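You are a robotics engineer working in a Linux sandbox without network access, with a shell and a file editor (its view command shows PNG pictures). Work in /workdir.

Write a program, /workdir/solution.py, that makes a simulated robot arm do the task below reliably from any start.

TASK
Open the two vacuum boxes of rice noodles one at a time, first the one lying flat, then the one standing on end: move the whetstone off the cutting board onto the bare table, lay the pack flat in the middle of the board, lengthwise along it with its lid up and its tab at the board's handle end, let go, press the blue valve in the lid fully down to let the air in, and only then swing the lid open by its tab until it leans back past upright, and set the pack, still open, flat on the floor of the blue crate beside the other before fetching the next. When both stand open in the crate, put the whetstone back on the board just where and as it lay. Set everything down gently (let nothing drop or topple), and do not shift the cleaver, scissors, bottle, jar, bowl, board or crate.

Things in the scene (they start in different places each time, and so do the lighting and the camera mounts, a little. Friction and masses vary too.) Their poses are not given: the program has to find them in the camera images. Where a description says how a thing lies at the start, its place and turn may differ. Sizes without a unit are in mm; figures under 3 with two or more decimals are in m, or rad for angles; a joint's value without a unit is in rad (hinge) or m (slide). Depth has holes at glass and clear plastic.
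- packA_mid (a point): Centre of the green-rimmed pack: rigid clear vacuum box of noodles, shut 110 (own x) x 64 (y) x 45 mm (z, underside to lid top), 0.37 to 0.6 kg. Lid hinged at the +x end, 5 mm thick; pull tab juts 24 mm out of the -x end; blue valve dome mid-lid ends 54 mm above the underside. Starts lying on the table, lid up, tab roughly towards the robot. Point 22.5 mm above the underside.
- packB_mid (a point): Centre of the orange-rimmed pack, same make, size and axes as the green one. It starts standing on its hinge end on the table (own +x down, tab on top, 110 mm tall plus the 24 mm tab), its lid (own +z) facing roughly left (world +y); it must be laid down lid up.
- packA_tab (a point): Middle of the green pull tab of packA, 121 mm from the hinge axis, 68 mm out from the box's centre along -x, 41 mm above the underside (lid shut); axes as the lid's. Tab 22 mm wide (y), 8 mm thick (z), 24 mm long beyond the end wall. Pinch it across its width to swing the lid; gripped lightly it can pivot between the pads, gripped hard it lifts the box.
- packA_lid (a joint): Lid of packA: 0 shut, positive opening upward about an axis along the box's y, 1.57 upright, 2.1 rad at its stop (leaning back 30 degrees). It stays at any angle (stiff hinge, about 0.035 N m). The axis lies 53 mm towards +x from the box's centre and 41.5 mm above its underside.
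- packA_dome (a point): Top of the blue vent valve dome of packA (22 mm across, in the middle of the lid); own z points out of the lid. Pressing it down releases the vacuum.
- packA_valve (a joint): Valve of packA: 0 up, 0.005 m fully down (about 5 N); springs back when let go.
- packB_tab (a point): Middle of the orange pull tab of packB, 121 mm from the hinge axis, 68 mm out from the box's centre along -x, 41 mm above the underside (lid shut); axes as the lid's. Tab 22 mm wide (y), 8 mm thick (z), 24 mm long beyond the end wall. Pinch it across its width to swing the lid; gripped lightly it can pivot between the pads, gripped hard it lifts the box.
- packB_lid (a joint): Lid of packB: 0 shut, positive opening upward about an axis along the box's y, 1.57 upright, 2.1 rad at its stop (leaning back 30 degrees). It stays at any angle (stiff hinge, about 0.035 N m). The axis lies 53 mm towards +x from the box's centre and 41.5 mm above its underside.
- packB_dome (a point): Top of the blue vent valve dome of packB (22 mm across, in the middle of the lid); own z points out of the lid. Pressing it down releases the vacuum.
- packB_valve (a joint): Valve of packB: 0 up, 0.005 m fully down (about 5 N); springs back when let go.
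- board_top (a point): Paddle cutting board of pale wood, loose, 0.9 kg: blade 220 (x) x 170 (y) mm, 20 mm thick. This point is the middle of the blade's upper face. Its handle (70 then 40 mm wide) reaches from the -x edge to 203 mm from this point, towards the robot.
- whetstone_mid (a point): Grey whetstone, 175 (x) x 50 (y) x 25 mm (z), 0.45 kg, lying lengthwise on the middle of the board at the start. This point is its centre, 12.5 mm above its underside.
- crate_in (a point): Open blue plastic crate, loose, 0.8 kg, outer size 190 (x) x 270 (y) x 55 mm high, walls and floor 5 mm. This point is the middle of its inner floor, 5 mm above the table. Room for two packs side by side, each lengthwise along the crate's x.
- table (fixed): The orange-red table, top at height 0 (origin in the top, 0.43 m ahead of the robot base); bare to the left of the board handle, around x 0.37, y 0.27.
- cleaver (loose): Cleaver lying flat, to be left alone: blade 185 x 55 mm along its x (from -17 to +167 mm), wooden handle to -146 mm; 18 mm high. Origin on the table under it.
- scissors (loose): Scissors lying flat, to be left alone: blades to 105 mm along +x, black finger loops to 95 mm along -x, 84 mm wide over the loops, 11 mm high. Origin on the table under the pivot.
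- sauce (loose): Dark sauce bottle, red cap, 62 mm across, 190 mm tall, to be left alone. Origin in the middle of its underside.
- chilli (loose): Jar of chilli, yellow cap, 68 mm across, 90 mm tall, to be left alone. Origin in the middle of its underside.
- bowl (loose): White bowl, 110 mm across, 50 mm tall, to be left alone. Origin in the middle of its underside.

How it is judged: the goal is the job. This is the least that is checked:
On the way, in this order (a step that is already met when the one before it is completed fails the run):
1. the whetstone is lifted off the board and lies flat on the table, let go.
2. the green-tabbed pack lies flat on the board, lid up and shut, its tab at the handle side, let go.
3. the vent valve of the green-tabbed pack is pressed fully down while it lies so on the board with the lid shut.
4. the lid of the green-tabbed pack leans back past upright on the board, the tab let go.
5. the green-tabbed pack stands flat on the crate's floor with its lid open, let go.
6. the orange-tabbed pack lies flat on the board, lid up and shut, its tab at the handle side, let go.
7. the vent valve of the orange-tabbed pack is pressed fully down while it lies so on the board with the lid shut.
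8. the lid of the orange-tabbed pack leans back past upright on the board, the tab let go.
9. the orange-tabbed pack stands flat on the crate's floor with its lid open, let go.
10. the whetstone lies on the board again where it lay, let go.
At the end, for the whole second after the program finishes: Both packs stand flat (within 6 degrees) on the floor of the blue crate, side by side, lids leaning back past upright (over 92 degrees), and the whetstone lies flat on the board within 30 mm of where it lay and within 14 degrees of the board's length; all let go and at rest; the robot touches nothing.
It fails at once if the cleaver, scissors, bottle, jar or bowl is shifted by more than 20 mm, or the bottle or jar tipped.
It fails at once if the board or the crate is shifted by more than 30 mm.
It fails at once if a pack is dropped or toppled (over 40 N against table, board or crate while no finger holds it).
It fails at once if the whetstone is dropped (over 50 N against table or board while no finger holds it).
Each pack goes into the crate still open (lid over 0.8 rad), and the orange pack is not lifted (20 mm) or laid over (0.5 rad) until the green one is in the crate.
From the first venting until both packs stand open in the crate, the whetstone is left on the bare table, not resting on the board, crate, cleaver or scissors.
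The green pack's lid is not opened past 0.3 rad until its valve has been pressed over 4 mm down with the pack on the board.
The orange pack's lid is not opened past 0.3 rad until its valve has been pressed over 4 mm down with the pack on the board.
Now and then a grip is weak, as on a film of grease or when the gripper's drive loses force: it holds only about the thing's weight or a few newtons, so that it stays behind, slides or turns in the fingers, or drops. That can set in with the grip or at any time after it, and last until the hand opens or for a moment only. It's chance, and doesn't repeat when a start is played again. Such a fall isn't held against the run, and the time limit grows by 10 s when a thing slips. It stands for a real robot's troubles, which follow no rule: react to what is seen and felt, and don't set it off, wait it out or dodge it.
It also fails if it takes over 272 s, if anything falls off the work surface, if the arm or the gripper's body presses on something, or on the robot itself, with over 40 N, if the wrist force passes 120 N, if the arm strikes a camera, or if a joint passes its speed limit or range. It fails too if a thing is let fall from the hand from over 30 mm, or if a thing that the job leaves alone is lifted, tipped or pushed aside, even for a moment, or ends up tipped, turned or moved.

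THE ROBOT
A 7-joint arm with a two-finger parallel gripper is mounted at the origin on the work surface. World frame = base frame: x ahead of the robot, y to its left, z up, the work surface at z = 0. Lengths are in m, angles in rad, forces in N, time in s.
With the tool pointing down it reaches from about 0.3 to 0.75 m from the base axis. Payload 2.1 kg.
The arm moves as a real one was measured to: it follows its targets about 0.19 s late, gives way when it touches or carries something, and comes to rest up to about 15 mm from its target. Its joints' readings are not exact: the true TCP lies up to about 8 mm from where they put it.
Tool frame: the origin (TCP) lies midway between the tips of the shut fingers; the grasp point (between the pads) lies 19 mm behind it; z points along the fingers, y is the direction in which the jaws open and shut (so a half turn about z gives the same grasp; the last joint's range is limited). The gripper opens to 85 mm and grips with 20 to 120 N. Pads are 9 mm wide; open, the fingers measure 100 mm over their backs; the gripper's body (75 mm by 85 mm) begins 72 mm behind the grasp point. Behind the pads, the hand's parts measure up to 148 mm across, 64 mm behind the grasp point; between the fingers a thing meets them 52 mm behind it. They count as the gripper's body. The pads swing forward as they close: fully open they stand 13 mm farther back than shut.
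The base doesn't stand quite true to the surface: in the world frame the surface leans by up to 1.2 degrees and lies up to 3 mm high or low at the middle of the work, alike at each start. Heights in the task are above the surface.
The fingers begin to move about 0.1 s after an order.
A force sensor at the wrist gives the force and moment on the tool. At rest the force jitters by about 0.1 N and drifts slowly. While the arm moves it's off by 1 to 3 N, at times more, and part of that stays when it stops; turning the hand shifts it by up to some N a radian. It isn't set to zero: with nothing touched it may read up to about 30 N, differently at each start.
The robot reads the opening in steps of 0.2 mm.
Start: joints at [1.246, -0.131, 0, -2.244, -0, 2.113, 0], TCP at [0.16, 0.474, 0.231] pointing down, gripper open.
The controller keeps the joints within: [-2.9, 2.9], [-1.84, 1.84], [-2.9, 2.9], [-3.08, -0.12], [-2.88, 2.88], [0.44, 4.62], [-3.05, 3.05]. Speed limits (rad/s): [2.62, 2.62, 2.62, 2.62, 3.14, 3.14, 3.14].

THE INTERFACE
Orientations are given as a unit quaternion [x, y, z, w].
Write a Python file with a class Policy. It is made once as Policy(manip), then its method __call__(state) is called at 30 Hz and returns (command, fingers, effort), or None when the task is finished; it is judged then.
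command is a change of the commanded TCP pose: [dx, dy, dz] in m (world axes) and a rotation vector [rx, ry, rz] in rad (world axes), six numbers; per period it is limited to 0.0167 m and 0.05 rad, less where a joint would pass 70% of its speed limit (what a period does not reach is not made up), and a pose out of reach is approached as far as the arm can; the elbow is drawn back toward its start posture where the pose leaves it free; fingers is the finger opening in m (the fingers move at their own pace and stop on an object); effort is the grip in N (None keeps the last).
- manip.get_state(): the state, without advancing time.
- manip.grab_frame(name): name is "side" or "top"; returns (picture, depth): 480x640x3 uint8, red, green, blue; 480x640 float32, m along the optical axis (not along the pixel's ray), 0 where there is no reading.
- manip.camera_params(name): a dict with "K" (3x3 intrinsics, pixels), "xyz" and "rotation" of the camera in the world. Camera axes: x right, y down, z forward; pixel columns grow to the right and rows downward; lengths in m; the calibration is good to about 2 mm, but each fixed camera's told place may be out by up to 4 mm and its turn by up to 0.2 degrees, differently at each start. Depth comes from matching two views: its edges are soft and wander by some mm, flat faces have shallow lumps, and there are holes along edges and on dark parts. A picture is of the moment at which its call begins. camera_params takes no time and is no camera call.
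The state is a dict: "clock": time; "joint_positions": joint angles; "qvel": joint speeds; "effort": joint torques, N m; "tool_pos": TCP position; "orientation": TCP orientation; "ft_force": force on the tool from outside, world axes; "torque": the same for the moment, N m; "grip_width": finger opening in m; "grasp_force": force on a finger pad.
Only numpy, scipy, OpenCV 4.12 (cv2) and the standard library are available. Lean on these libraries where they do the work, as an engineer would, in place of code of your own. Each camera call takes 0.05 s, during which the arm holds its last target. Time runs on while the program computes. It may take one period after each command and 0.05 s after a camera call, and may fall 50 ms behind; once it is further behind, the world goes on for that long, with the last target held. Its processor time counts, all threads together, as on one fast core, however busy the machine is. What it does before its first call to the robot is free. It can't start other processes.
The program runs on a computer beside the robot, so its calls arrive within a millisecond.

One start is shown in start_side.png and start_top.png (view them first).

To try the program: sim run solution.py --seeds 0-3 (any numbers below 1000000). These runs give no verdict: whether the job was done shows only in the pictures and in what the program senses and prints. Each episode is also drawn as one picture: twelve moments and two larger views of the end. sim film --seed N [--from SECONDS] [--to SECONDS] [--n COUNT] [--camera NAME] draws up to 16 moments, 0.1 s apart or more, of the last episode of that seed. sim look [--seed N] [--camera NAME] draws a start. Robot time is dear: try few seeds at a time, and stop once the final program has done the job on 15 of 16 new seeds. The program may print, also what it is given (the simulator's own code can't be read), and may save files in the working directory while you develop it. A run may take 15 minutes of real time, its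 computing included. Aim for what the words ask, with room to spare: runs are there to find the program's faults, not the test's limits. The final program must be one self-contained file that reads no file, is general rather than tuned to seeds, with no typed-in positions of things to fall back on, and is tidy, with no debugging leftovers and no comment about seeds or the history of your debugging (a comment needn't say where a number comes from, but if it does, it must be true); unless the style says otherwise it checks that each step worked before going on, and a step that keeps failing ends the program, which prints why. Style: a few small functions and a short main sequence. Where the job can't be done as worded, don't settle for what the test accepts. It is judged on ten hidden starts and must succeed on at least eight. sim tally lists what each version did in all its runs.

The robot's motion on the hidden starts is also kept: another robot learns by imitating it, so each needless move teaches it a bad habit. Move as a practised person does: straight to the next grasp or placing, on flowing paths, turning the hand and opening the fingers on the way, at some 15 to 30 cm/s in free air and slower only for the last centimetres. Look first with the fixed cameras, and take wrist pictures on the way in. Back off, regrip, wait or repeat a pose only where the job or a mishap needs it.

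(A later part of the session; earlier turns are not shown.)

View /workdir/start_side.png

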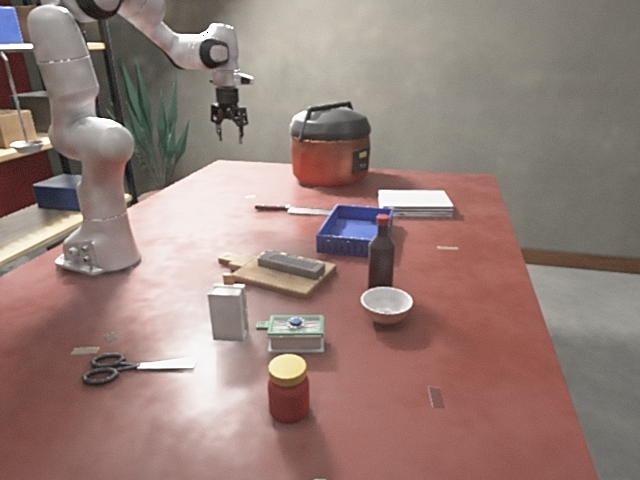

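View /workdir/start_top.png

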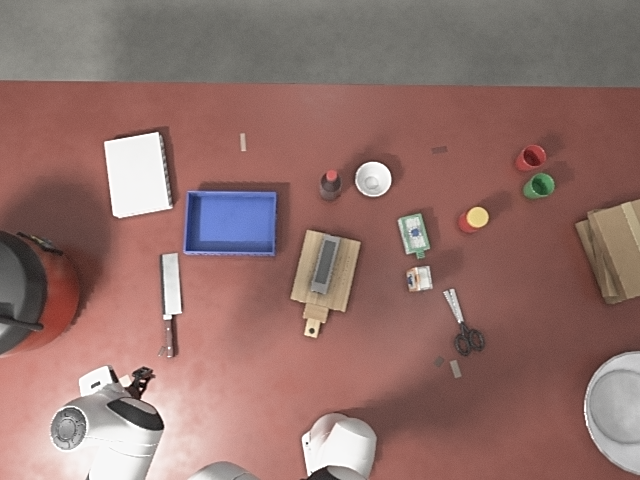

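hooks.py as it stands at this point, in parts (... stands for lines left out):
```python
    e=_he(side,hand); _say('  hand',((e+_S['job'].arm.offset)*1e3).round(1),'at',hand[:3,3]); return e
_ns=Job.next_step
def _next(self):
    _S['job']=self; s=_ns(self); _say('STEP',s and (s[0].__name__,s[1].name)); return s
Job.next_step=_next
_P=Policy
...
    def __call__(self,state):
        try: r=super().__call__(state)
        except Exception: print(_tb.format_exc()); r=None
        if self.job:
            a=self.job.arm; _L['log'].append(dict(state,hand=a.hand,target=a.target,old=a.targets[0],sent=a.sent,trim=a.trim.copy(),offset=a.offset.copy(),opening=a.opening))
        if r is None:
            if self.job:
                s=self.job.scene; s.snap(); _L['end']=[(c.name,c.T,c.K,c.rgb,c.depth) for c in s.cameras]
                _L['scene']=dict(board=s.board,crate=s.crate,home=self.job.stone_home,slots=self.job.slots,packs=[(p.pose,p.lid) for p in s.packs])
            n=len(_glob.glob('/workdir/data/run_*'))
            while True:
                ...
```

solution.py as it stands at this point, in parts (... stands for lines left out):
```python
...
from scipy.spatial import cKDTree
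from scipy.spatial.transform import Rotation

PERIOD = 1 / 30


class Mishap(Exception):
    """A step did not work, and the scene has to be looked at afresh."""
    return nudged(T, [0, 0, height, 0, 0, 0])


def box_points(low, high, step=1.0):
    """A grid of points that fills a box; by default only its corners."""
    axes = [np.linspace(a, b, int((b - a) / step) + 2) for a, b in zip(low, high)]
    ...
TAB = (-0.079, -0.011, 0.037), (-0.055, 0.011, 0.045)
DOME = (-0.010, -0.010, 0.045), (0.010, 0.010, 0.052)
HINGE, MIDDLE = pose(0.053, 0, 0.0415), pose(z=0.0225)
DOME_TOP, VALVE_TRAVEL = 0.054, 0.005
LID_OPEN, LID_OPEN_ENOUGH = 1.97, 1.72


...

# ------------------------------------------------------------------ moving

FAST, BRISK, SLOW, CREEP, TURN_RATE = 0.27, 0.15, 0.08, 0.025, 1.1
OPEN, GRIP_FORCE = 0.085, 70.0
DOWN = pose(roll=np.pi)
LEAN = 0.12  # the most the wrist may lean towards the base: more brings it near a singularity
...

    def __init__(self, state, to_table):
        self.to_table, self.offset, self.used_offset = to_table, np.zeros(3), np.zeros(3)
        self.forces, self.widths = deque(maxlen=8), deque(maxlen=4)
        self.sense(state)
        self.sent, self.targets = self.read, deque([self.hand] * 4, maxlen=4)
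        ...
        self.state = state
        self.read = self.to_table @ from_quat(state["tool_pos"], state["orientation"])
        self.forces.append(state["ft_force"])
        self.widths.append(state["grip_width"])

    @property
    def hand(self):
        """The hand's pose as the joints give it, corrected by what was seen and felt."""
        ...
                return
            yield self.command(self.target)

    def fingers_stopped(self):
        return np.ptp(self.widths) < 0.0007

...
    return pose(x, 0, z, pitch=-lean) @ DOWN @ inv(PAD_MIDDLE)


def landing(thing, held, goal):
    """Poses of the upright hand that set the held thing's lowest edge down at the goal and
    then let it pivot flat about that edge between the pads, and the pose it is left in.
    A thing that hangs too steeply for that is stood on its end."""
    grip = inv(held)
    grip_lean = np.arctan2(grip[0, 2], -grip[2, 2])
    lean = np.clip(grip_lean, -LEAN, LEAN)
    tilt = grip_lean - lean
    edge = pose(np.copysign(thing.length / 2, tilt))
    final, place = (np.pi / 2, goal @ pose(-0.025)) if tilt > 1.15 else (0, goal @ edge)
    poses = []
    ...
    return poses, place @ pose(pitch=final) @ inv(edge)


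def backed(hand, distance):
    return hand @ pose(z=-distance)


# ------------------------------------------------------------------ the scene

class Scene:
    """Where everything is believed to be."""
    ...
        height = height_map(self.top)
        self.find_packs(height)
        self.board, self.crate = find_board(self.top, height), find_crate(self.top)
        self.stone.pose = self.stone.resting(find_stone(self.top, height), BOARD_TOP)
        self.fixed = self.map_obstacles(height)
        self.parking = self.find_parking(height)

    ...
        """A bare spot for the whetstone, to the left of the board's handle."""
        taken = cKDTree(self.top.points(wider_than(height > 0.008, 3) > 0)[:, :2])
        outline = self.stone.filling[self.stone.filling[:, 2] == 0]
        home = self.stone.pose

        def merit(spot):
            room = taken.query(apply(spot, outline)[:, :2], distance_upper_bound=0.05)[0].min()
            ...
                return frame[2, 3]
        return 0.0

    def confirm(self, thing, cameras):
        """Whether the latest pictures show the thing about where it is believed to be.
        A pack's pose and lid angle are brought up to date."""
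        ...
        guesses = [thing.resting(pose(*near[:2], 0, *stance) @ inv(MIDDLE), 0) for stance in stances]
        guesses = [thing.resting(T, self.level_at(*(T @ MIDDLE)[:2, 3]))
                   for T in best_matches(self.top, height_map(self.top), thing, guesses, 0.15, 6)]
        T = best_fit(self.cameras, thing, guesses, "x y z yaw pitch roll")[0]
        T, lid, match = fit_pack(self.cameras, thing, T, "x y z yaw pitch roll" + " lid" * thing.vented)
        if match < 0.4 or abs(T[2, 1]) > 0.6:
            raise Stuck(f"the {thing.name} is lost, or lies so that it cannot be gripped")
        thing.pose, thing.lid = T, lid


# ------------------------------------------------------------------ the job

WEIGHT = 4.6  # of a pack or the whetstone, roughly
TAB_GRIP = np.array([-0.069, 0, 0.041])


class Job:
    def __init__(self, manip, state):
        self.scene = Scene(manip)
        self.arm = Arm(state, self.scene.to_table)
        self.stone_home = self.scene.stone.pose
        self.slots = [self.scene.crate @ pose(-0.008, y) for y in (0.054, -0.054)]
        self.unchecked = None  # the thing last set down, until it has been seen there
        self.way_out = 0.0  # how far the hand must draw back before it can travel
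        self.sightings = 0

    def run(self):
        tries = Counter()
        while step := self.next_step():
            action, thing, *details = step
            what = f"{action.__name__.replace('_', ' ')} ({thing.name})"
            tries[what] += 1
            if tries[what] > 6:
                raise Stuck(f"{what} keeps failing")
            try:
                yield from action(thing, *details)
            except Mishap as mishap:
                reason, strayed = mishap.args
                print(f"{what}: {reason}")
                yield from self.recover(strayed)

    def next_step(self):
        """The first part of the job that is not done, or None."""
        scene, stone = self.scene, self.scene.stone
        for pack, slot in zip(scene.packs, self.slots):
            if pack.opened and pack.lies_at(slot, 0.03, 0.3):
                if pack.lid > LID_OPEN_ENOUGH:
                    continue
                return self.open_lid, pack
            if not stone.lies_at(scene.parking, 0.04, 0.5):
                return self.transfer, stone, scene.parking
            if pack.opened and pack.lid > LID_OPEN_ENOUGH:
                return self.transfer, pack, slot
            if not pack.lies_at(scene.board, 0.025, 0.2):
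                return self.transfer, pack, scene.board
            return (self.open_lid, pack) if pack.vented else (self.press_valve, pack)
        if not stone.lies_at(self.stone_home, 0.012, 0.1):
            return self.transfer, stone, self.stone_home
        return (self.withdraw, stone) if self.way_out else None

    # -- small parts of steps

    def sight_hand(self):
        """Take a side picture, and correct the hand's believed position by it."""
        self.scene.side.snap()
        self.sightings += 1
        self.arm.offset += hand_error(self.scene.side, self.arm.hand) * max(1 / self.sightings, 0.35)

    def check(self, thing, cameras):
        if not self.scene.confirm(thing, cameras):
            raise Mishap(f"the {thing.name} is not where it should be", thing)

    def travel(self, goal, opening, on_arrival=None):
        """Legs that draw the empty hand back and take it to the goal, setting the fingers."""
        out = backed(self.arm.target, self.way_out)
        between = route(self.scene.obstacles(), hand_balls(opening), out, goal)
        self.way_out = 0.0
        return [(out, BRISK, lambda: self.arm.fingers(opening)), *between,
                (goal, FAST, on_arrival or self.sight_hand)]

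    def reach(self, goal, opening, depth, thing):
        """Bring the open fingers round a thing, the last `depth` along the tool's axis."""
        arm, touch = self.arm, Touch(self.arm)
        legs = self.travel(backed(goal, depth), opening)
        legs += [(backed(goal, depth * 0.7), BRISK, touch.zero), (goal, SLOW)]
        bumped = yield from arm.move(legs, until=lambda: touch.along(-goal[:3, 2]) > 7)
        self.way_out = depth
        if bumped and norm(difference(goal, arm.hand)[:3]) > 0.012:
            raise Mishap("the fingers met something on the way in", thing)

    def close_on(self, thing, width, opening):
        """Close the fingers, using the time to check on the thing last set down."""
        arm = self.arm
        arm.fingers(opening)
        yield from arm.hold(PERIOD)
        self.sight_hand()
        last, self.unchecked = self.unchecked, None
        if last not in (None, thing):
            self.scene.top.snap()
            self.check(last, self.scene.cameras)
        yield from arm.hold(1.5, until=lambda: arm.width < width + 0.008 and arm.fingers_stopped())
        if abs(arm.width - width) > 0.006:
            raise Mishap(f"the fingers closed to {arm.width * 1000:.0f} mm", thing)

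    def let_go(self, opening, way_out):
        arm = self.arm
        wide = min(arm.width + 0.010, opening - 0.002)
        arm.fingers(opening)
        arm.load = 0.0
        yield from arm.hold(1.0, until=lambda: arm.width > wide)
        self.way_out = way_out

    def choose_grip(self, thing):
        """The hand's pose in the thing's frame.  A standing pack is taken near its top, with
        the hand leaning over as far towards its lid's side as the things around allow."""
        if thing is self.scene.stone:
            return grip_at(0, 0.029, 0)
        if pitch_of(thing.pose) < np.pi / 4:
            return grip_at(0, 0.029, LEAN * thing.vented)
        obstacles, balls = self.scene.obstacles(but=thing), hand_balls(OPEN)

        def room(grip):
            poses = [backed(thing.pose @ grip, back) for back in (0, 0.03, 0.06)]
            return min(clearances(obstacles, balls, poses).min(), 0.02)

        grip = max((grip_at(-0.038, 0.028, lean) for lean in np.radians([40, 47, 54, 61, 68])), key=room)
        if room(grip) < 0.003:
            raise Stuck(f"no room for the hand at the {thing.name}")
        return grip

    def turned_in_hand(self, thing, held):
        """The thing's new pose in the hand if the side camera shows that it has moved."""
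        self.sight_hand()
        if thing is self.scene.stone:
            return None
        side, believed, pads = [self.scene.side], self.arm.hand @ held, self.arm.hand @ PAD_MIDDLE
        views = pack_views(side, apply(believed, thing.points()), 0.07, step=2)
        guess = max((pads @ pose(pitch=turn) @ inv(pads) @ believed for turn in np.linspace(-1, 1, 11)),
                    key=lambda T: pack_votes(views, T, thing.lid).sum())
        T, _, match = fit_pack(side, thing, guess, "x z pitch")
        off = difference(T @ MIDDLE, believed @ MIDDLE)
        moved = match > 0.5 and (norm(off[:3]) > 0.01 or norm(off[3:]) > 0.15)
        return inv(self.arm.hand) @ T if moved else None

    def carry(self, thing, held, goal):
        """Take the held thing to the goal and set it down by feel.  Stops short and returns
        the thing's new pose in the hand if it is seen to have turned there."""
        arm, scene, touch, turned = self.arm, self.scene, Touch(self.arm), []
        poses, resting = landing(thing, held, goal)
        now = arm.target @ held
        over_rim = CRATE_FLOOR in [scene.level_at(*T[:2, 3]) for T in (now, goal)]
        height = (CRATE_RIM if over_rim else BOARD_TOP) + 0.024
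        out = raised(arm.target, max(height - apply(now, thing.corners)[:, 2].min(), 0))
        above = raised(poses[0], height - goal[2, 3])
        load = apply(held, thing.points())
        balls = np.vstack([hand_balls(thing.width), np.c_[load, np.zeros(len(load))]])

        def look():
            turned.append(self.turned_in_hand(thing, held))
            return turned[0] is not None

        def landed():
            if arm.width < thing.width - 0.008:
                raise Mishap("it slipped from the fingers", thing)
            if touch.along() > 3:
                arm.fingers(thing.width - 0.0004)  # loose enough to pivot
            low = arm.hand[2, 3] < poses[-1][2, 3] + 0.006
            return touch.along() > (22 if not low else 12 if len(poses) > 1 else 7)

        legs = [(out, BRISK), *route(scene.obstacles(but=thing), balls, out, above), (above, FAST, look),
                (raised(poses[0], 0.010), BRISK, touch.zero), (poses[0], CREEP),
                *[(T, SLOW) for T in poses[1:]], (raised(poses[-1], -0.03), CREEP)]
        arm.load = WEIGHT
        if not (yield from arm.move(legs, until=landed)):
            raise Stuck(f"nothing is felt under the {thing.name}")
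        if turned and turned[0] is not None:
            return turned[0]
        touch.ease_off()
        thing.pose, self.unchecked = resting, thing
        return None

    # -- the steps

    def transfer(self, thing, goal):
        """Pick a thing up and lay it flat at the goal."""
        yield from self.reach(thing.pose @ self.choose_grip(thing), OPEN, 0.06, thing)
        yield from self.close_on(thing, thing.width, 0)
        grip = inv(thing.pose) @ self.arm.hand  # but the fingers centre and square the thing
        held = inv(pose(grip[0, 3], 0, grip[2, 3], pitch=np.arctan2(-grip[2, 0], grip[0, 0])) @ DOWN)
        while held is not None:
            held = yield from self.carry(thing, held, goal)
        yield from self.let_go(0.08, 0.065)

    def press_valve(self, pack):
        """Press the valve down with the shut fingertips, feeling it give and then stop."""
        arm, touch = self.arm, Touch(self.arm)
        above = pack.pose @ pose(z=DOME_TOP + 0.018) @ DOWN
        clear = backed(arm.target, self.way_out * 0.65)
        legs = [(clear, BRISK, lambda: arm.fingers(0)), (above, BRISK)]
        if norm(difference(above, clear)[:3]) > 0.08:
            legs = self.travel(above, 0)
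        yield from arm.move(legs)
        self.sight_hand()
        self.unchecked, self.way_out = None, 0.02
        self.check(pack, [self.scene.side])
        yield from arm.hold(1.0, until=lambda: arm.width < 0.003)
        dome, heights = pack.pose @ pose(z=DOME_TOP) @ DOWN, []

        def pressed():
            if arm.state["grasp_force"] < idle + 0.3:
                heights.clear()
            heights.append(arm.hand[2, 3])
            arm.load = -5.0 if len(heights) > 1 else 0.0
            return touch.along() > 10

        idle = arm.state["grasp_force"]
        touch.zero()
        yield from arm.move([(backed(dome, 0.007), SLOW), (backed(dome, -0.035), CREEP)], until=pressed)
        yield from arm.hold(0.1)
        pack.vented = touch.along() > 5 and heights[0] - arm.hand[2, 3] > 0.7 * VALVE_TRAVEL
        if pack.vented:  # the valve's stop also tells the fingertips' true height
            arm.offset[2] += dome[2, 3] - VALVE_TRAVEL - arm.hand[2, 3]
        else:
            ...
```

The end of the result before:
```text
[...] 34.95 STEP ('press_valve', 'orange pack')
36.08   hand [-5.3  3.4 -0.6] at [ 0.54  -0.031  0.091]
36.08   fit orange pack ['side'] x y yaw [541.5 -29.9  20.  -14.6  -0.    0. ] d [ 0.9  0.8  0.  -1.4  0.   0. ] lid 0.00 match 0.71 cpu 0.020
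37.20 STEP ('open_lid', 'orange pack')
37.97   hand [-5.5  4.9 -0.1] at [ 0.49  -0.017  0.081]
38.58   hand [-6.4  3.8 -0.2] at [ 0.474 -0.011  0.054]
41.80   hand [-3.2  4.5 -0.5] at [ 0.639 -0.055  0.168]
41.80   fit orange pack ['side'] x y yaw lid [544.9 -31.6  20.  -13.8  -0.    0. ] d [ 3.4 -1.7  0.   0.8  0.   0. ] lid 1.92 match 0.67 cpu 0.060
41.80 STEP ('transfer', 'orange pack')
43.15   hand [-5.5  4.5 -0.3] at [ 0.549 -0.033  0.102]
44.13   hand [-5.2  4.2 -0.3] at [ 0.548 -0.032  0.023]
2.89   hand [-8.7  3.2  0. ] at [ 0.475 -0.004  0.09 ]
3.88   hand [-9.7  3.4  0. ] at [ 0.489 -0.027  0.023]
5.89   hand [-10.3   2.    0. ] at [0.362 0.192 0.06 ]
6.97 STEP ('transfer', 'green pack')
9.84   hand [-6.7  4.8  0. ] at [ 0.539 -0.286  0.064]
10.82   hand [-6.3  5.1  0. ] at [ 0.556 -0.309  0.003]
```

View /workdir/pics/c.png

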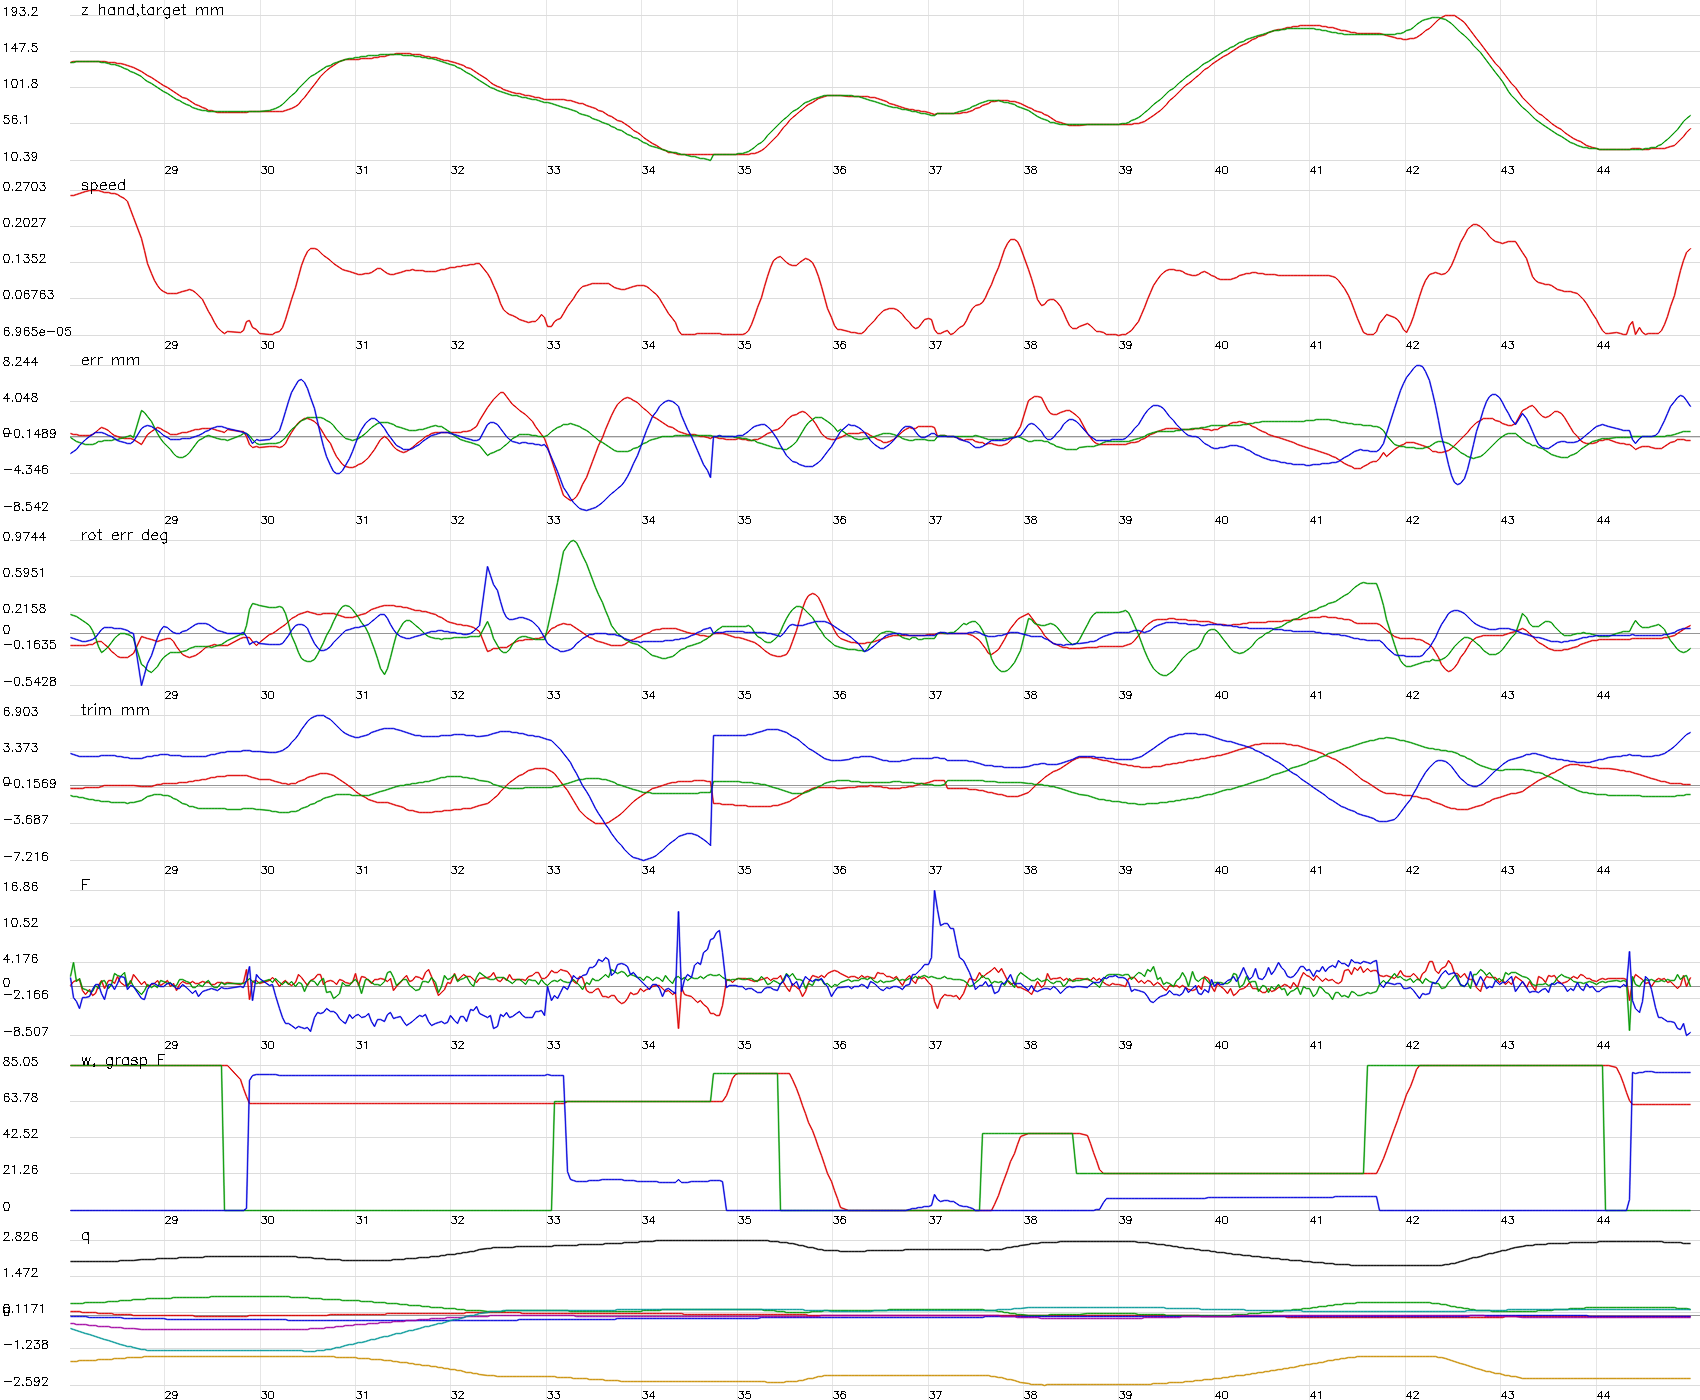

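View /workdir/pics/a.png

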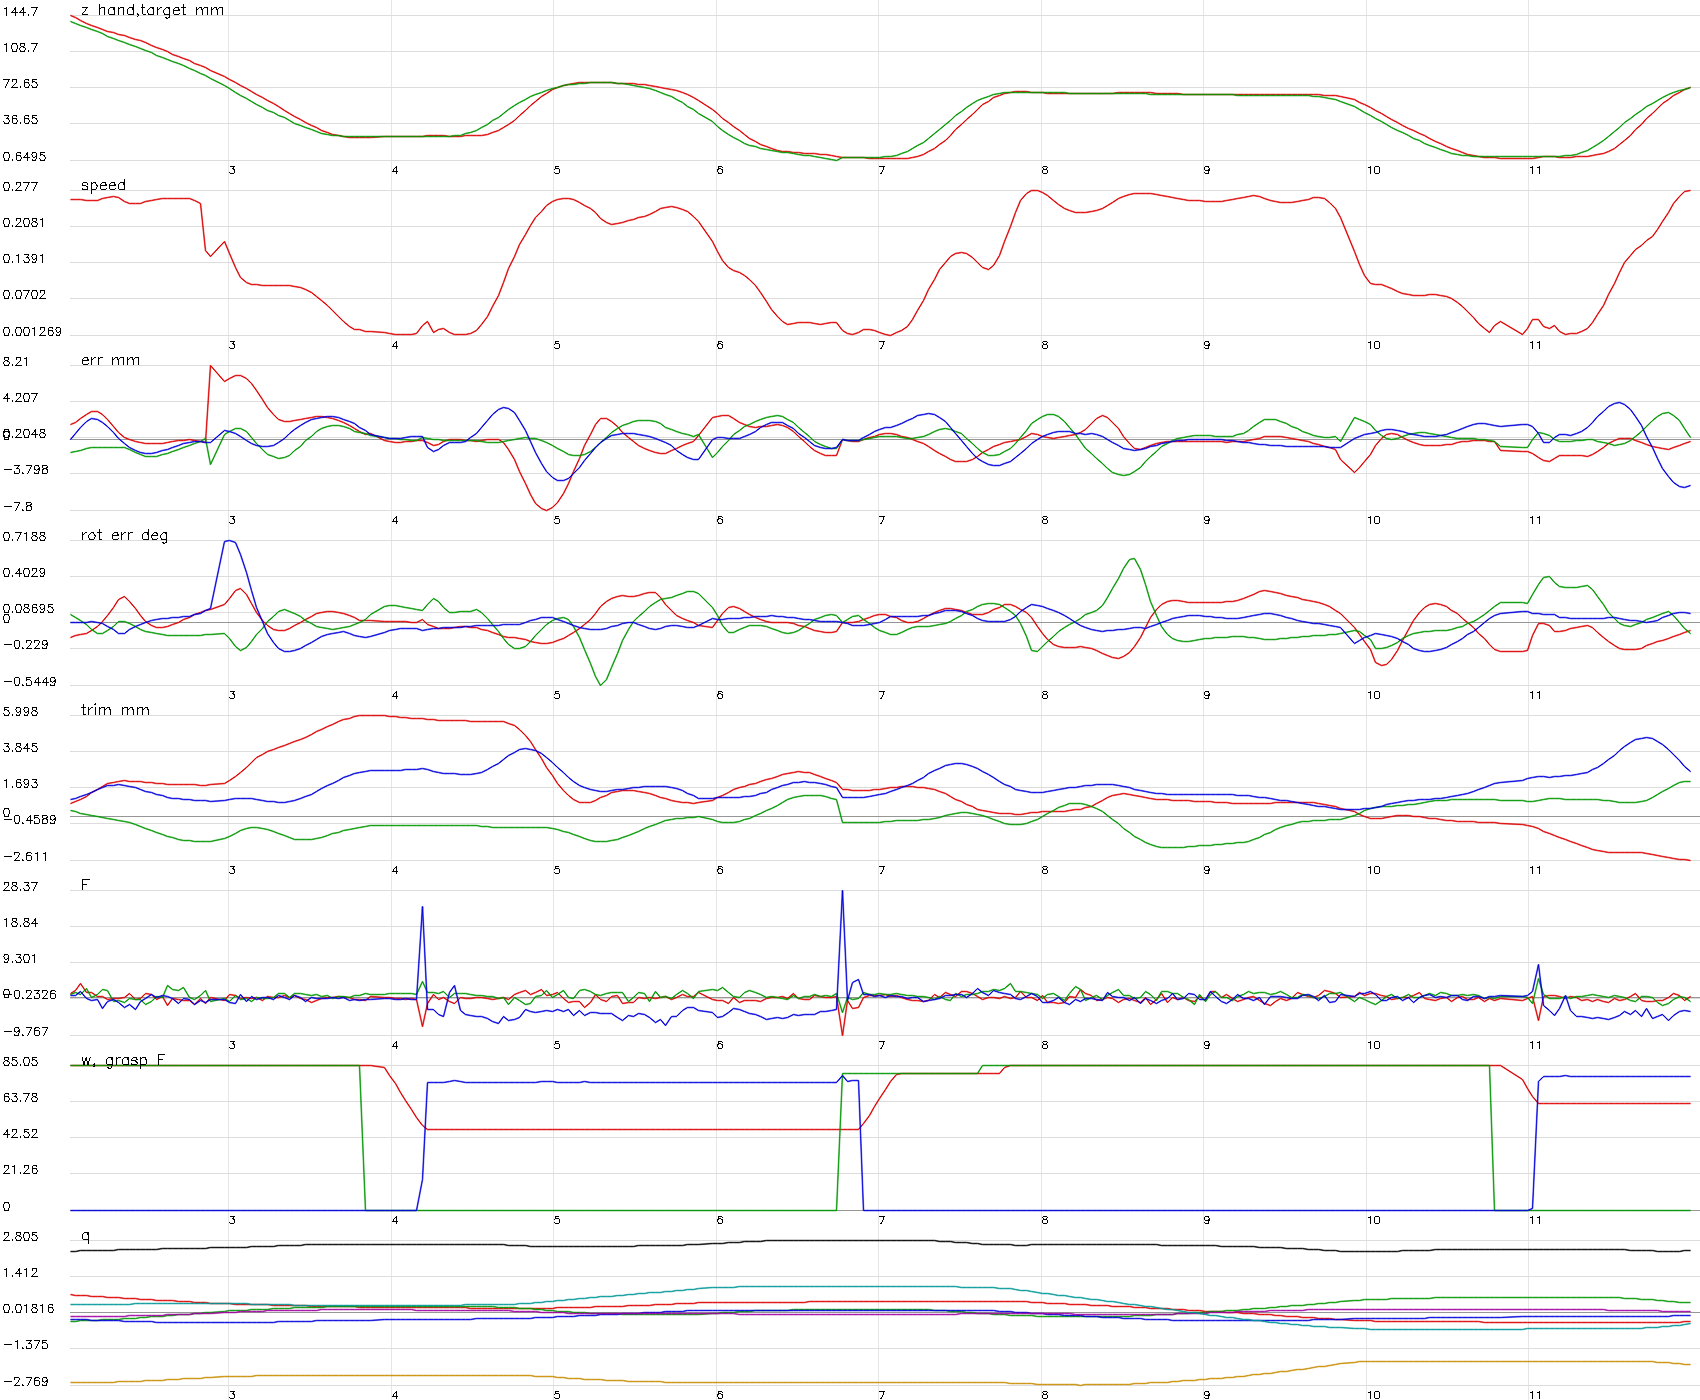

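```bash
cd /workdir; python3 - <<'E'
s=open('solution.py').read()
a=s.index('# ------------------------------------------------------------------ the job'); b=s.index('class Policy')
s=s[:a]+'''# ------------------------------------------------------------------ the job

class Job:
    def __init__(self, manip, state):
        self.scene = Scene(manip)
        self.arm = Arm(state, self.scene.to_table)
        self.unchecked = None  # the thing last set down, until it has been seen there
        self.way_out = 0.0  # how far the hand must draw back before it can travel
        self.sightings = 0

    def run(self):
        tries = Counter()
        while step := self.next_step():
            action, thing, *details = step
            what = f"{action.__name__} ({thing.name})"
            tries[what] += 1
            if tries[what] > MOST_TRIES:
                raise Stuck(f"{what} keeps failing")
            try:
                yield from action(thing, *details)
            except Mishap as mishap:
                reason, strayed = mishap.args
                print(f"{what}: {reason}")
                yield from self.recover(strayed)

    def next_step(self):
        """The first part of the job that is not done, or None."""
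        scene, stone = self.scene, self.scene.stone
        for pack in scene.packs:
            if pack.opened and scene.in_crate(pack):
                if pack.lid > LID_OPEN_ENOUGH:
                    continue
                return self.open_lid, pack
            if not stone.lies_at(scene.parking, 0.03, 0.3):
                return self.transfer, stone, scene.parking
            if pack.opened and pack.lid > LID_OPEN_ENOUGH:
                return self.transfer, pack, scene.slot(pack)
            if not pack.lies_at(scene.board, 0.018, 0.15):
                return self.transfer, pack, scene.board
            return (self.open_lid, pack) if pack.vented else (self.press_valve, pack)
        if not stone.lies_at(scene.stone_home, 0.01, 0.08):
            return self.transfer, stone, scene.stone_home
        return (self.withdraw, stone) if self.way_out else None

    # -- the steps

    def transfer(self, thing, goal):
        """Pick a thing up and lay it flat at the goal."""
        if self.unchecked is thing:
            yield from self.withdraw(thing)
        yield from self.reach(thing, thing.pose @ choose_grip(self.scene, thing), OPEN, 0.06)
        yield from self.close_on(thing, thing.width, 0)
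        grip = inv(thing.pose) @ self.arm.hand  # but the fingers centre and square the thing
        held = inv(pose(grip[0, 3], 0, grip[2, 3], pitch=-lean_of(grip)) @ DOWN)
        while held is not None:
            held = yield from self.carry(thing, held, goal)
        yield from self.let_go(0.08, 0.065)

    def press_valve(self, pack):
        """Press the valve with the shut fingertips, feeling it give and then stop."""
        arm, touch, heights = self.arm, Touch(self.arm), []
        above = pack.pose @ pose(z=DOME_TOP + 0.018) @ DOWN
        if self.unchecked is pack:  # just let go: shut the fingers while rising past the lid
            yield from arm.move([(backed(arm.target, 0.042), BRISK, lambda: arm.fingers(0)), (above, BRISK)])
        else:
            yield from arm.move(self.travel(above, 0))
        self.sight_hand()
        self.unchecked, self.way_out = None, 0.02
        self.check(pack, [self.scene.side])
        yield from arm.hold(1.0, until=lambda: arm.width < 0.003)
        dome = pack.pose @ pose(z=DOME_TOP) @ DOWN

        def pressed():
            if arm.pad_forces[-1] < 0.3:
                heights.clear()
            arm.load = -VALVE_FORCE if heights else 0.0
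            heights.append(arm.hand[2, 3])
            return touch.along() > 2 * VALVE_FORCE

        touch.zero()
        yield from arm.move([(backed(dome, 0.007), SLOW), (backed(dome, -0.035), CREEP)], until=pressed)
        yield from arm.hold(0.1)
        pack.vented = touch.along() > VALVE_FORCE and heights[0] - arm.hand[2, 3] > 0.7 * VALVE_TRAVEL
        if pack.vented:  # the valve's stop also tells the fingertips' true height
            arm.offset[2] += dome[2, 3] - VALVE_TRAVEL - arm.hand[2, 3]
        else:
            print(f"the valve of the {pack.name} was not felt to give")
        touch.ease_off()

    def open_lid(self, pack):
        """Pinch the tab lightly and swing it round the hinge, letting it pivot in the pads."""
        arm, touch = self.arm, Touch(self.arm)
        if self.unchecked is pack:
            yield from self.withdraw(pack)
        yield from self.reach(pack, at_tab(pack, pack.lid), 0.045, 0.025)
        yield from self.close_on(pack, TAB_WIDTH, TAB_WIDTH - 0.0006)
        touch.zero()
        arc = [(at_tab(pack, angle), 0.13) for angle in np.linspace(pack.lid, LID_OPEN, 12)[1:]]
        yield from arm.move(arc, until=lambda: not arm.holds())
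        touch.ease_off()
        yield from self.let_go(OPEN, 0.025)
        self.sight_hand()
        self.check(pack, [self.scene.side])
        pack.opened = pack.opened or pack.lid > LID_OPEN_ENOUGH

    def withdraw(self, thing):
        """Lift the hand clear, and see that the thing lies where it was put."""
        yield from self.arm.move([(backed(self.arm.target, 0.1), FAST)])
        self.unchecked, self.way_out = None, 0.0
        self.scene.snap()
        self.check(thing, self.scene.cameras)

    def recover(self, thing):
        """Open the hand, take it out of the cameras' way, and find the thing again."""
        arm, near = self.arm, thing.pose[:3, 3]
        arm.halt()
        yield from self.let_go(OPEN, 0.08)
        bearing = np.arctan2(near[1], near[0])
        aside = pose(yaw=bearing + (0.9 if bearing < 0.15 else -0.9)) @ pose(0.38, 0, 0.25) @ DOWN
        yield from arm.move(self.travel(aside, OPEN))
        self.scene.snap()
        self.scene.search(thing, near)
        if self.unchecked is thing:
            self.unchecked = None

    # -- parts of steps

    def sight_hand(self):
        """Take a side picture, and correct the hand's believed position by it."""
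        self.scene.side.snap()
        self.sightings += 1
        self.arm.offset += hand_error(self.scene.side, self.arm.hand) * max(1 / self.sightings, 0.35)

    def check(self, thing, cameras):
        if not self.scene.confirm(thing, cameras):
            raise Mishap(f"the {thing.name} is not where it should be", thing)

    def travel(self, goal, opening):
        """Legs that draw the empty hand back and take it to the goal, setting the fingers."""
        out, self.way_out = backed(self.arm.target, self.way_out), 0.0
        between = route(self.scene.obstacles(), hand_balls(opening), out, goal)
        return [(out, BRISK, lambda: self.arm.fingers(opening)), *between, (goal, FAST, self.sight_hand)]

    def reach(self, thing, goal, opening, depth):
        """Bring the open fingers round a thing, the last `depth` along the tool's axis."""
        arm, touch = self.arm, Touch(self.arm)
        legs = self.travel(backed(goal, depth), opening)
        legs += [(backed(goal, depth * 0.6), BRISK, touch.zero), (goal, SLOW)]
        self.way_out = depth
        if (yield from arm.move(legs, until=lambda: touch.along(-goal[:3, 2]) > 7)):
            touch.ease_off()
            if norm(difference(goal, arm.hand)[:3]) > 0.25 * depth:
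                raise Mishap("the fingers met something on the way in", thing)

    def close_on(self, thing, width, opening):
        """Close the fingers, using the time to check on the thing last set down."""
        arm = self.arm
        arm.fingers(opening)
        yield from arm.hold(PERIOD)
        self.sight_hand()
        last, self.unchecked = self.unchecked, None
        if last:
            self.scene.top.snap()
            self.check(last, self.scene.cameras)
        yield from arm.hold(1.5, until=lambda: arm.width < width + 0.008 and arm.fingers_stopped())
        if abs(arm.width - width) > 0.006 or not arm.holds():
            raise Mishap(f"no grip, with the fingers {arm.width * 1000:.0f} mm apart", thing)

    def carry(self, thing, held, goal):
        """Take the held thing to the goal and set it down by feel.  Stops short and returns
        the thing's new pose in the hand if it is seen to have moved there."""
        arm, touch, moved = self.arm, Touch(self.arm), None
        poses, resting = landing(thing, held, goal)

        def look():
            nonlocal moved
            self.sight_hand()
            moved = self.scene.moved_in_hand(thing, arm.hand, held)
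            return moved is not None

        def landed():
            if arm.width < thing.width - 0.008 or not arm.holds():
                thing.pose = arm.hand @ held
                raise Mishap("it slipped from the fingers", thing)
            if touch.along() > 3:
                arm.fingers(thing.width - 0.0004)  # loose enough to pivot
            low = arm.hand[2, 3] < poses[-1][2, 3] + 0.006
            return touch.along() > (22 if not low else 12 if len(poses) > 1 else 7)

        *legs, above = lifted_way(self.scene, thing, held, arm.target, poses[0], goal)
        legs += [(*above, look), (raised(poses[0], 0.010), BRISK, touch.zero), (poses[0], CREEP),
                 *[(T, SLOW) for T in poses[1:]], (raised(poses[-1], -0.03), CREEP)]
        arm.load = WEIGHT
        if not (yield from arm.move(legs, until=landed)):
            raise Stuck(f"nothing is felt under the {thing.name}")
        if moved is None:
            touch.ease_off()
            thing.pose, self.unchecked = resting, thing
        else:
            print(f"the {thing.name} has moved in the fingers")
        return moved

    def let_go(self, opening, way_out):
        arm = self.arm
        wide = min(arm.width + 0.010, opening - 0.002)
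        arm.fingers(opening)
        arm.load, self.way_out = 0.0, way_out
        yield from arm.hold(1.0, until=lambda: arm.width > wide)


'''+s[b:]

# planning helpers
a=s.index('def backed('); b=s.index('# ------------------------------------------------------------------ the scene')
s=s[:a]+'''def at_tab(pack, angle):
    """The hand's pose with the fingertips on the tab, at this lid angle."""
    share = angle / LID_OPEN
    tab = pose(*apply(lid_frame(angle), (-0.069, 0, 0.041)), pitch=0.27 * share - LEAN)
    return pack.pose @ tab @ DOWN @ pose(z=0.006 - 0.003 * share)


def choose_grip(scene, thing):
    """The hand's pose in the thing's frame.  A standing pack is taken near its top, with
    the hand leaning over as far towards its lid's side as the things around allow."""
    if thing is scene.stone:
        return grip_at(0, 0.031, 0)
    if pitch_of(thing.pose) < np.pi / 4:
        return grip_at(0, 0.029, LEAN * thing.vented)
    obstacles, balls = scene.obstacles(but=thing), hand_balls(OPEN)

    def room(grip):
        poses = [backed(thing.pose @ grip, back) for back in (0, 0.03, 0.06)]
        return min(clearances(obstacles, balls, poses).min(), 0.02)

    grip = max((grip_at(-0.038, 0.028, lean) for lean in np.radians([40, 47, 54, 61, 68, 90])), key=room)
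    if room(grip) < 0:
        raise Stuck(f"no room for the hand at the {thing.name}")
    return grip


def lifted_way(scene, thing, held, start, touchdown, goal):
    """Legs that lift the held thing just clear of board or crate and bring it over the goal."""
    now, load = start @ held, apply(held, thing.points())
    over_rim = CRATE_FLOOR in [scene.level_at(*T[:2, 3]) for T in (now, goal)]
    height = (CRATE_RIM if over_rim else BOARD_TOP) + 0.024
    out = raised(start, max(height - apply(now, thing.corners)[:, 2].min(), 0))
    above = raised(touchdown, height - goal[2, 3])
    balls = np.vstack([hand_balls(thing.width), np.c_[load, np.zeros(len(load))]])
    return [(out, BRISK), *route(scene.obstacles(but=thing), balls, out, above), (above, FAST)]


'''+s[b:]
s=s.replace('''def box_points(''','''def backed(hand, distance):
    """A pose of the hand, drawn back along the tool's axis."""
    return hand @ pose(z=-distance)


def box_points(''',1)
s=s.replace('''def landing(''','''def lean_of(grip):
    return np.arctan2(grip[0, 2], -grip[2, 2])


def landing(''').replace('''    grip_lean = np.arctan2(grip[0, 2], -grip[2, 2])
    lean = np.clip(grip_lean, -LEAN, LEAN)
    tilt = grip_lean - lean
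''','''    lean = np.clip(lean_of(grip), -LEAN, LEAN)
    tilt = lean_of(grip) - lean
''')
s=s.replace("DOME_TOP, VALVE_TRAVEL = 0.054, 0.005\n","TAB_WIDTH, DOME_TOP, VALVE_TRAVEL, VALVE_FORCE = 0.022, 0.054, 0.005, 5.0\nWEIGHT = 4.6  # of a pack or the whetstone, roughly\n").replace("PERIOD = 1 / 30\n","PERIOD = 1 / 30\nMOST_TRIES = 6\n").replace("0.025, 1.1\n","0.025, 1.25\n")
s=s.replace("self.forces, self.widths = deque(maxlen=8), deque(maxlen=4)","self.forces, self.widths, self.pad_forces = deque(maxlen=8), deque(maxlen=4), deque(maxlen=4)").replace('''        self.widths.append(state["grip_width"])
''','''        self.widths.append(state["grip_width"])
        self.pad_forces.append(state["grasp_force"])
''').replace('''    def fingers_stopped(self):''','''    def holds(self):
        return max(self.pad_forces) > 0.4

    def fingers_stopped(self):''')
s=s.replace('''        self.stone.pose = self.stone.resting(find_stone(self.top, height), BOARD_TOP)
''','''        self.stone.pose = self.stone_home = self.stone.resting(find_stone(self.top, height), BOARD_TOP)
''').replace("        home = self.stone.pose\n","        home = self.stone_home\n")
s=s.replace('''    def confirm(self''','''    def in_crate(self, pack):
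        """Whether a pack stands flat and lengthwise in the crate, leaving room for the next."""
        if not pack.lies_at(self.crate, 0.11, 0.3):
            return False
        across = apply(inv(self.crate) @ pack.pose, pack.corners)[:, 1]
        return pack is self.packs[-1] or across.min() > 0.005 or across.max() < -0.005

    def slot(self, pack):
        """The far half of the crate for the first pack, and the half left free for the second."""
        first = self.packs[0]
        side = 1 if pack is first else -np.sign((inv(self.crate) @ first.pose)[1, 3])
        return self.crate @ pose(-0.008, 0.054 * side)

    def moved_in_hand(self, thing, hand, held):
        """A held pack's new pose in the hand if the side picture shows that it has moved."""
        if thing is self.stone:
            return None
        believed, pads = hand @ held, hand @ PAD_MIDDLE
        views = pack_views([self.side], apply(believed, thing.points()), 0.07, step=2)
        guess = max((pads @ pose(pitch=turn) @ inv(pads) @ believed for turn in np.linspace(-1, 1, 11)),
                    key=lambda T: pack_votes(views, T, thing.lid).sum())
        T, _, match = fit_pack([self.side], thing, guess, "x z pitch")
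        off = difference(T @ MIDDLE, believed @ MIDDLE)
        moved = match > 0.45 and (norm(off[:3]) > 0.01 or norm(off[3:]) > 0.15)
        return inv(hand) @ T if moved else None

    def confirm(self''')
s=s.replace('''        T = best_fit(self.cameras, thing, guesses, "x y z yaw pitch roll")[0]
        T, lid, match = fit_pack(self.cameras, thing, T, "x y z yaw pitch roll" + " lid" * thing.vented)
''','''        also = " lid" * thing.vented
        settled = best_fit(self.cameras, thing, guesses, "x y yaw" + also)
        T, thing.lid, _ = best_fit(self.cameras, thing, [settled[0], *guesses], "x y z yaw pitch roll")
        askew = fit_pack(self.cameras, thing, T, "x y z yaw pitch roll" + also)
        T, lid, match = askew if askew[2] > settled[2] + 0.06 else settled
''')
open('solution.py','w').write(s)
h=open('hooks.py').read()
h=h.replace("home=self.job.stone_home,slots=self.job.slots","home=s.stone_home,slots=[s.slot(p) for p in s.packs]")
h=h.replace("_S['job']=self; s=_ns(self);","_S['job']=self; s=_ns(self); _S['step']=s and (s[0].__name__,s[1].name);")
h=h.replace("        if self.job:\n            a=self.job.arm;","        if r is not None and '_inject' in globals(): r=_inject(self.job,r)\n        if self.job:\n            a=self.job.arm;")
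open('hooks.py','w').write(h)
E
cat > inject.py <<'E'
# development only: loosen the grip on purpose.  (thing, nth grip, seconds after grip, slack mm, duration)
_I=dict(n=Counter(),was=False,t0=None,plan=None,done=0)
def _inject(job,r):
    a=job.arm; t=a.state['clock']
    if _I['plan'] is None:
        k=int(round(job.scene.board[0,3]*1e3/4)); import os
        n=0
        while True:
            try: open('/workdir/data/inj_%s_%d'%(TAG,n),'x'); break
            except FileExistsError: n+=1
        _I['plan']=PLANS[n%len(PLANS)]; print('plan',_I['plan'])
    name=_S['step'][1][0]; shut=a.opening<(.03 if _S['step'][0]=='open_lid' else .0645) and _S['step'][0] in('transfer','open_lid') and (a.opening<.03 or _I['was'])
    if shut and a.holds() and not _I['was']: _I['n'][name]+=1; _I['t0']=t; _I['was']=True; _I['gone']=False
    if not shut: _I['was']=False
    if _I['was']:
        for nm,k,dt,sl,dur in _I['plan']:
            if nm==name and k==_I['n'][name] and dt<=t-_I['t0']<dt+dur and not _I['gone']:
                if not a.holds(): _I['gone']=True
                w=.022 if _S['step'][0]=='open_lid' else .05 if name=='w' else .064
                if (nm,k) not in _I: _I[nm,k]=1; _say('INJECT',nm,k); print('inject',nm,k,round(t,1))
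                return r[0],w+sl/1e3,r[2]
    return r
E
cat > goi.sh <<'E'
#!/bin/bash
cd /workdir; (cat solution.py hooks.py; echo "TAG='$RANDOM'; PLANS=$2"; cat inject.py) > dev.py; sim run dev.py --seeds $1
E
chmod +x goi.sh
./goi.sh 3-6 "[[('w',1,.3,.05,9),('g',1,1.5,1,9),('o',1,1.0,-.12,9)],[('w',1,1.1,1,9),('g',1,.3,.03,9),('g',3,1.3,2,9),('o',1,.3,.03,9)],[('g',3,1.0,1,9),('o',1,1.5,1,9),('w',2,1.5,1,9)],[('g',3,1.9,1,9),('o',1,2.1,1,9),('o',4,1.45,1,9)]]"
```

```text
seed 3: ran (85.19 s, 2.79 s of it while the program computed)
  peaks (forces smoothed over 0.04 s; joint_speed as a share of its limit): {'wrist_N': 18.22, 'joint_speed': 0.43}
  printed:
    plan [('w', 1, 1.1, 1, 9), ('g', 1, 0.3, 0.03, 9), ('g', 3, 1.3, 2, 9), ('o', 1, 0.3, 0.03, 9)]
    inject w 1 5.3
    transfer (whetstone): it slipped from the fingers
    inject g 1 16.8
    transfer (green pack): it slipped from the fingers
    inject o 1 45.3
    transfer (orange pack): it slipped from the fingers
    transfer (orange pack): it slipped from the fingers
    log 11
seed 4: ran (53.27 s, 1.22 s of it while the program computed)
  peaks (forces smoothed over 0.04 s; joint_speed as a share of its limit): {'wrist_N': 14.69, 'joint_speed': 0.42}
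  printed:
    plan [('g', 3, 1.9, 1, 9), ('o', 1, 2.1, 1, 9), ('o', 4, 1.45, 1, 9)]
    inject g 3 19.4
    inject o 1 32.5
    transfer (orange pack): it slipped from the fingers
    inject o 4 48.2
    transfer (orange pack): it slipped from the fingers
    Traceback (most recent call last):
      File "/workdir/dev.py", line 824, in run
        yield from action(thing, *details)
      File "/workdir/dev.py", line 860, in transfer
        held = yield from self.carry(thing, held, goal)
               ^^^^^^^^^^^^^^^^^^^^^^^^^^^^^^^^^^^^^^^^
      File "/workdir/dev.py", line 998, in carry
        if not (yield from arm.move(legs, until=landed)):
                ^^^^^^^^^^^^^^^^^^^^^^^^^^^^^^^^^^^^^^^
      File "/workdir/dev.py", line 529, in move
        if until() or (k in actions and actions[k]()):
           ~~~~~^^
      File "/workdir/dev.py", line 988, in landed
        raise Mishap("it slipped from the fingers", thing)
    program.Mishap: ('it slipped from the fingers', <program.Pack object at 0x7efd57034690>)
    
    During handling of the above exception, another exception occurred:
    
    Traceback (most recent call last):
      File "/workdir/dev.py", line 1051, in __call__
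        try: r=super().__call__(state)
               ~~~~~~~~~~~~~~~~^^^^^^^
      File "/workdir/dev.py", line 1025, in __call__
        return next(self.steps, None)
      File "/workdir/dev.py", line 828, in run
        yield from self.recover(strayed)
      File "/workdir/dev.py", line 926, in recover
        self.scene.search(thing, near)
        ~~~~~~~~~~~~~~~~~^^^^^^^^^^^^^
      File "/workdir/dev.py", line 795, in search
        also = " lid" * thing.vented
               ~~~~~~~^~~~~~~~~~~~~~
    TypeError: can't multiply sequence by non-int of type 'numpy.bool'
    
    log 8
seed 5: ran (71.98 s, 1.44 s of it while the program computed)
  peaks (forces smoothed over 0.04 s; joint_speed as a share of its limit): {'wrist_N': 20.71, 'joint_speed': 0.47}
  printed:
    plan [('w', 1, 0.3, 0.05, 9), ('g', 1, 1.5, 1, 9), ('o', 1, 1.0, -0.12, 9)]
    inject w 1 4.3
    transfer (whetstone): it slipped from the fingers
    inject g 1 19.0
    inject o 1 38.0
    the orange pack has moved in the fingers
    transfer (orange pack): it slipped from the fingers
    log 10
seed 6: ran (58.51 s, 1.43 s of it while the program computed)
  peaks (forces smoothed over 0.04 s; joint_speed as a share of its limit): {'wrist_N': 15.88, 'joint_speed': 0.52}
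  printed:
    plan [('g', 3, 1.0, 1, 9), ('o', 1, 1.5, 1, 9), ('w', 2, 1.5, 1, 9)]
    inject g 3 18.0
    inject o 1 33.8
    transfer (orange pack): it slipped from the fingers
    transfer (orange pack): it slipped from the fingers
    Traceback (most recent call last):
      File "/workdir/dev.py", line 824, in run
        yield from action(thing, *details)
      File "/workdir/dev.py", line 860, in transfer
        held = yield from self.carry(thing, held, goal)
               ^^^^^^^^^^^^^^^^^^^^^^^^^^^^^^^^^^^^^^^^
      File "/workdir/dev.py", line 998, in carry
        if not (yield from arm.move(legs, until=landed)):
                ^^^^^^^^^^^^^^^^^^^^^^^^^^^^^^^^^^^^^^^
      File "/workdir/dev.py", line 529, in move
        if until() or (k in actions and actions[k]()):
           ~~~~~^^
      File "/workdir/dev.py", line 988, in landed
        raise Mishap("it slipped from the fingers", thing)
    program.Mishap: ('it slipped from the fingers', <program.Pack object at 0x7f55bd334690>)
    
    During handling of the above exception, another exception occurred:
    
    Traceback (most recent call last):
      File "/workdir/dev.py", line 1051, in __call__
        try: r=super().__call__(state)
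               ~~~~~~~~~~~~~~~~^^^^^^^
      File "/workdir/dev.py", line 1025, in __call__
        return next(self.steps, None)
      File "/workdir/dev.py", line 828, in run
        yield from self.recover(strayed)
      File "/workdir/dev.py", line 926, in recover
        self.scene.search(thing, near)
        ~~~~~~~~~~~~~~~~~^^^^^^^^^^^^^
      File "/workdir/dev.py", line 795, in search
        also = " lid" * thing.vented
               ~~~~~~~^~~~~~~~~~~~~~
    TypeError: can't multiply sequence by non-int of type 'numpy.bool'
    
    log 9
seed 3 drawn, picture: /workdir/pics/film_41_3.png
seed 4 drawn, picture: /workdir/pics/film_41_4.png
seed 5 drawn, picture: /workdir/pics/film_41_5.png
seed 6 drawn, picture: /workdir/pics/film_41_6.png
4 run
```

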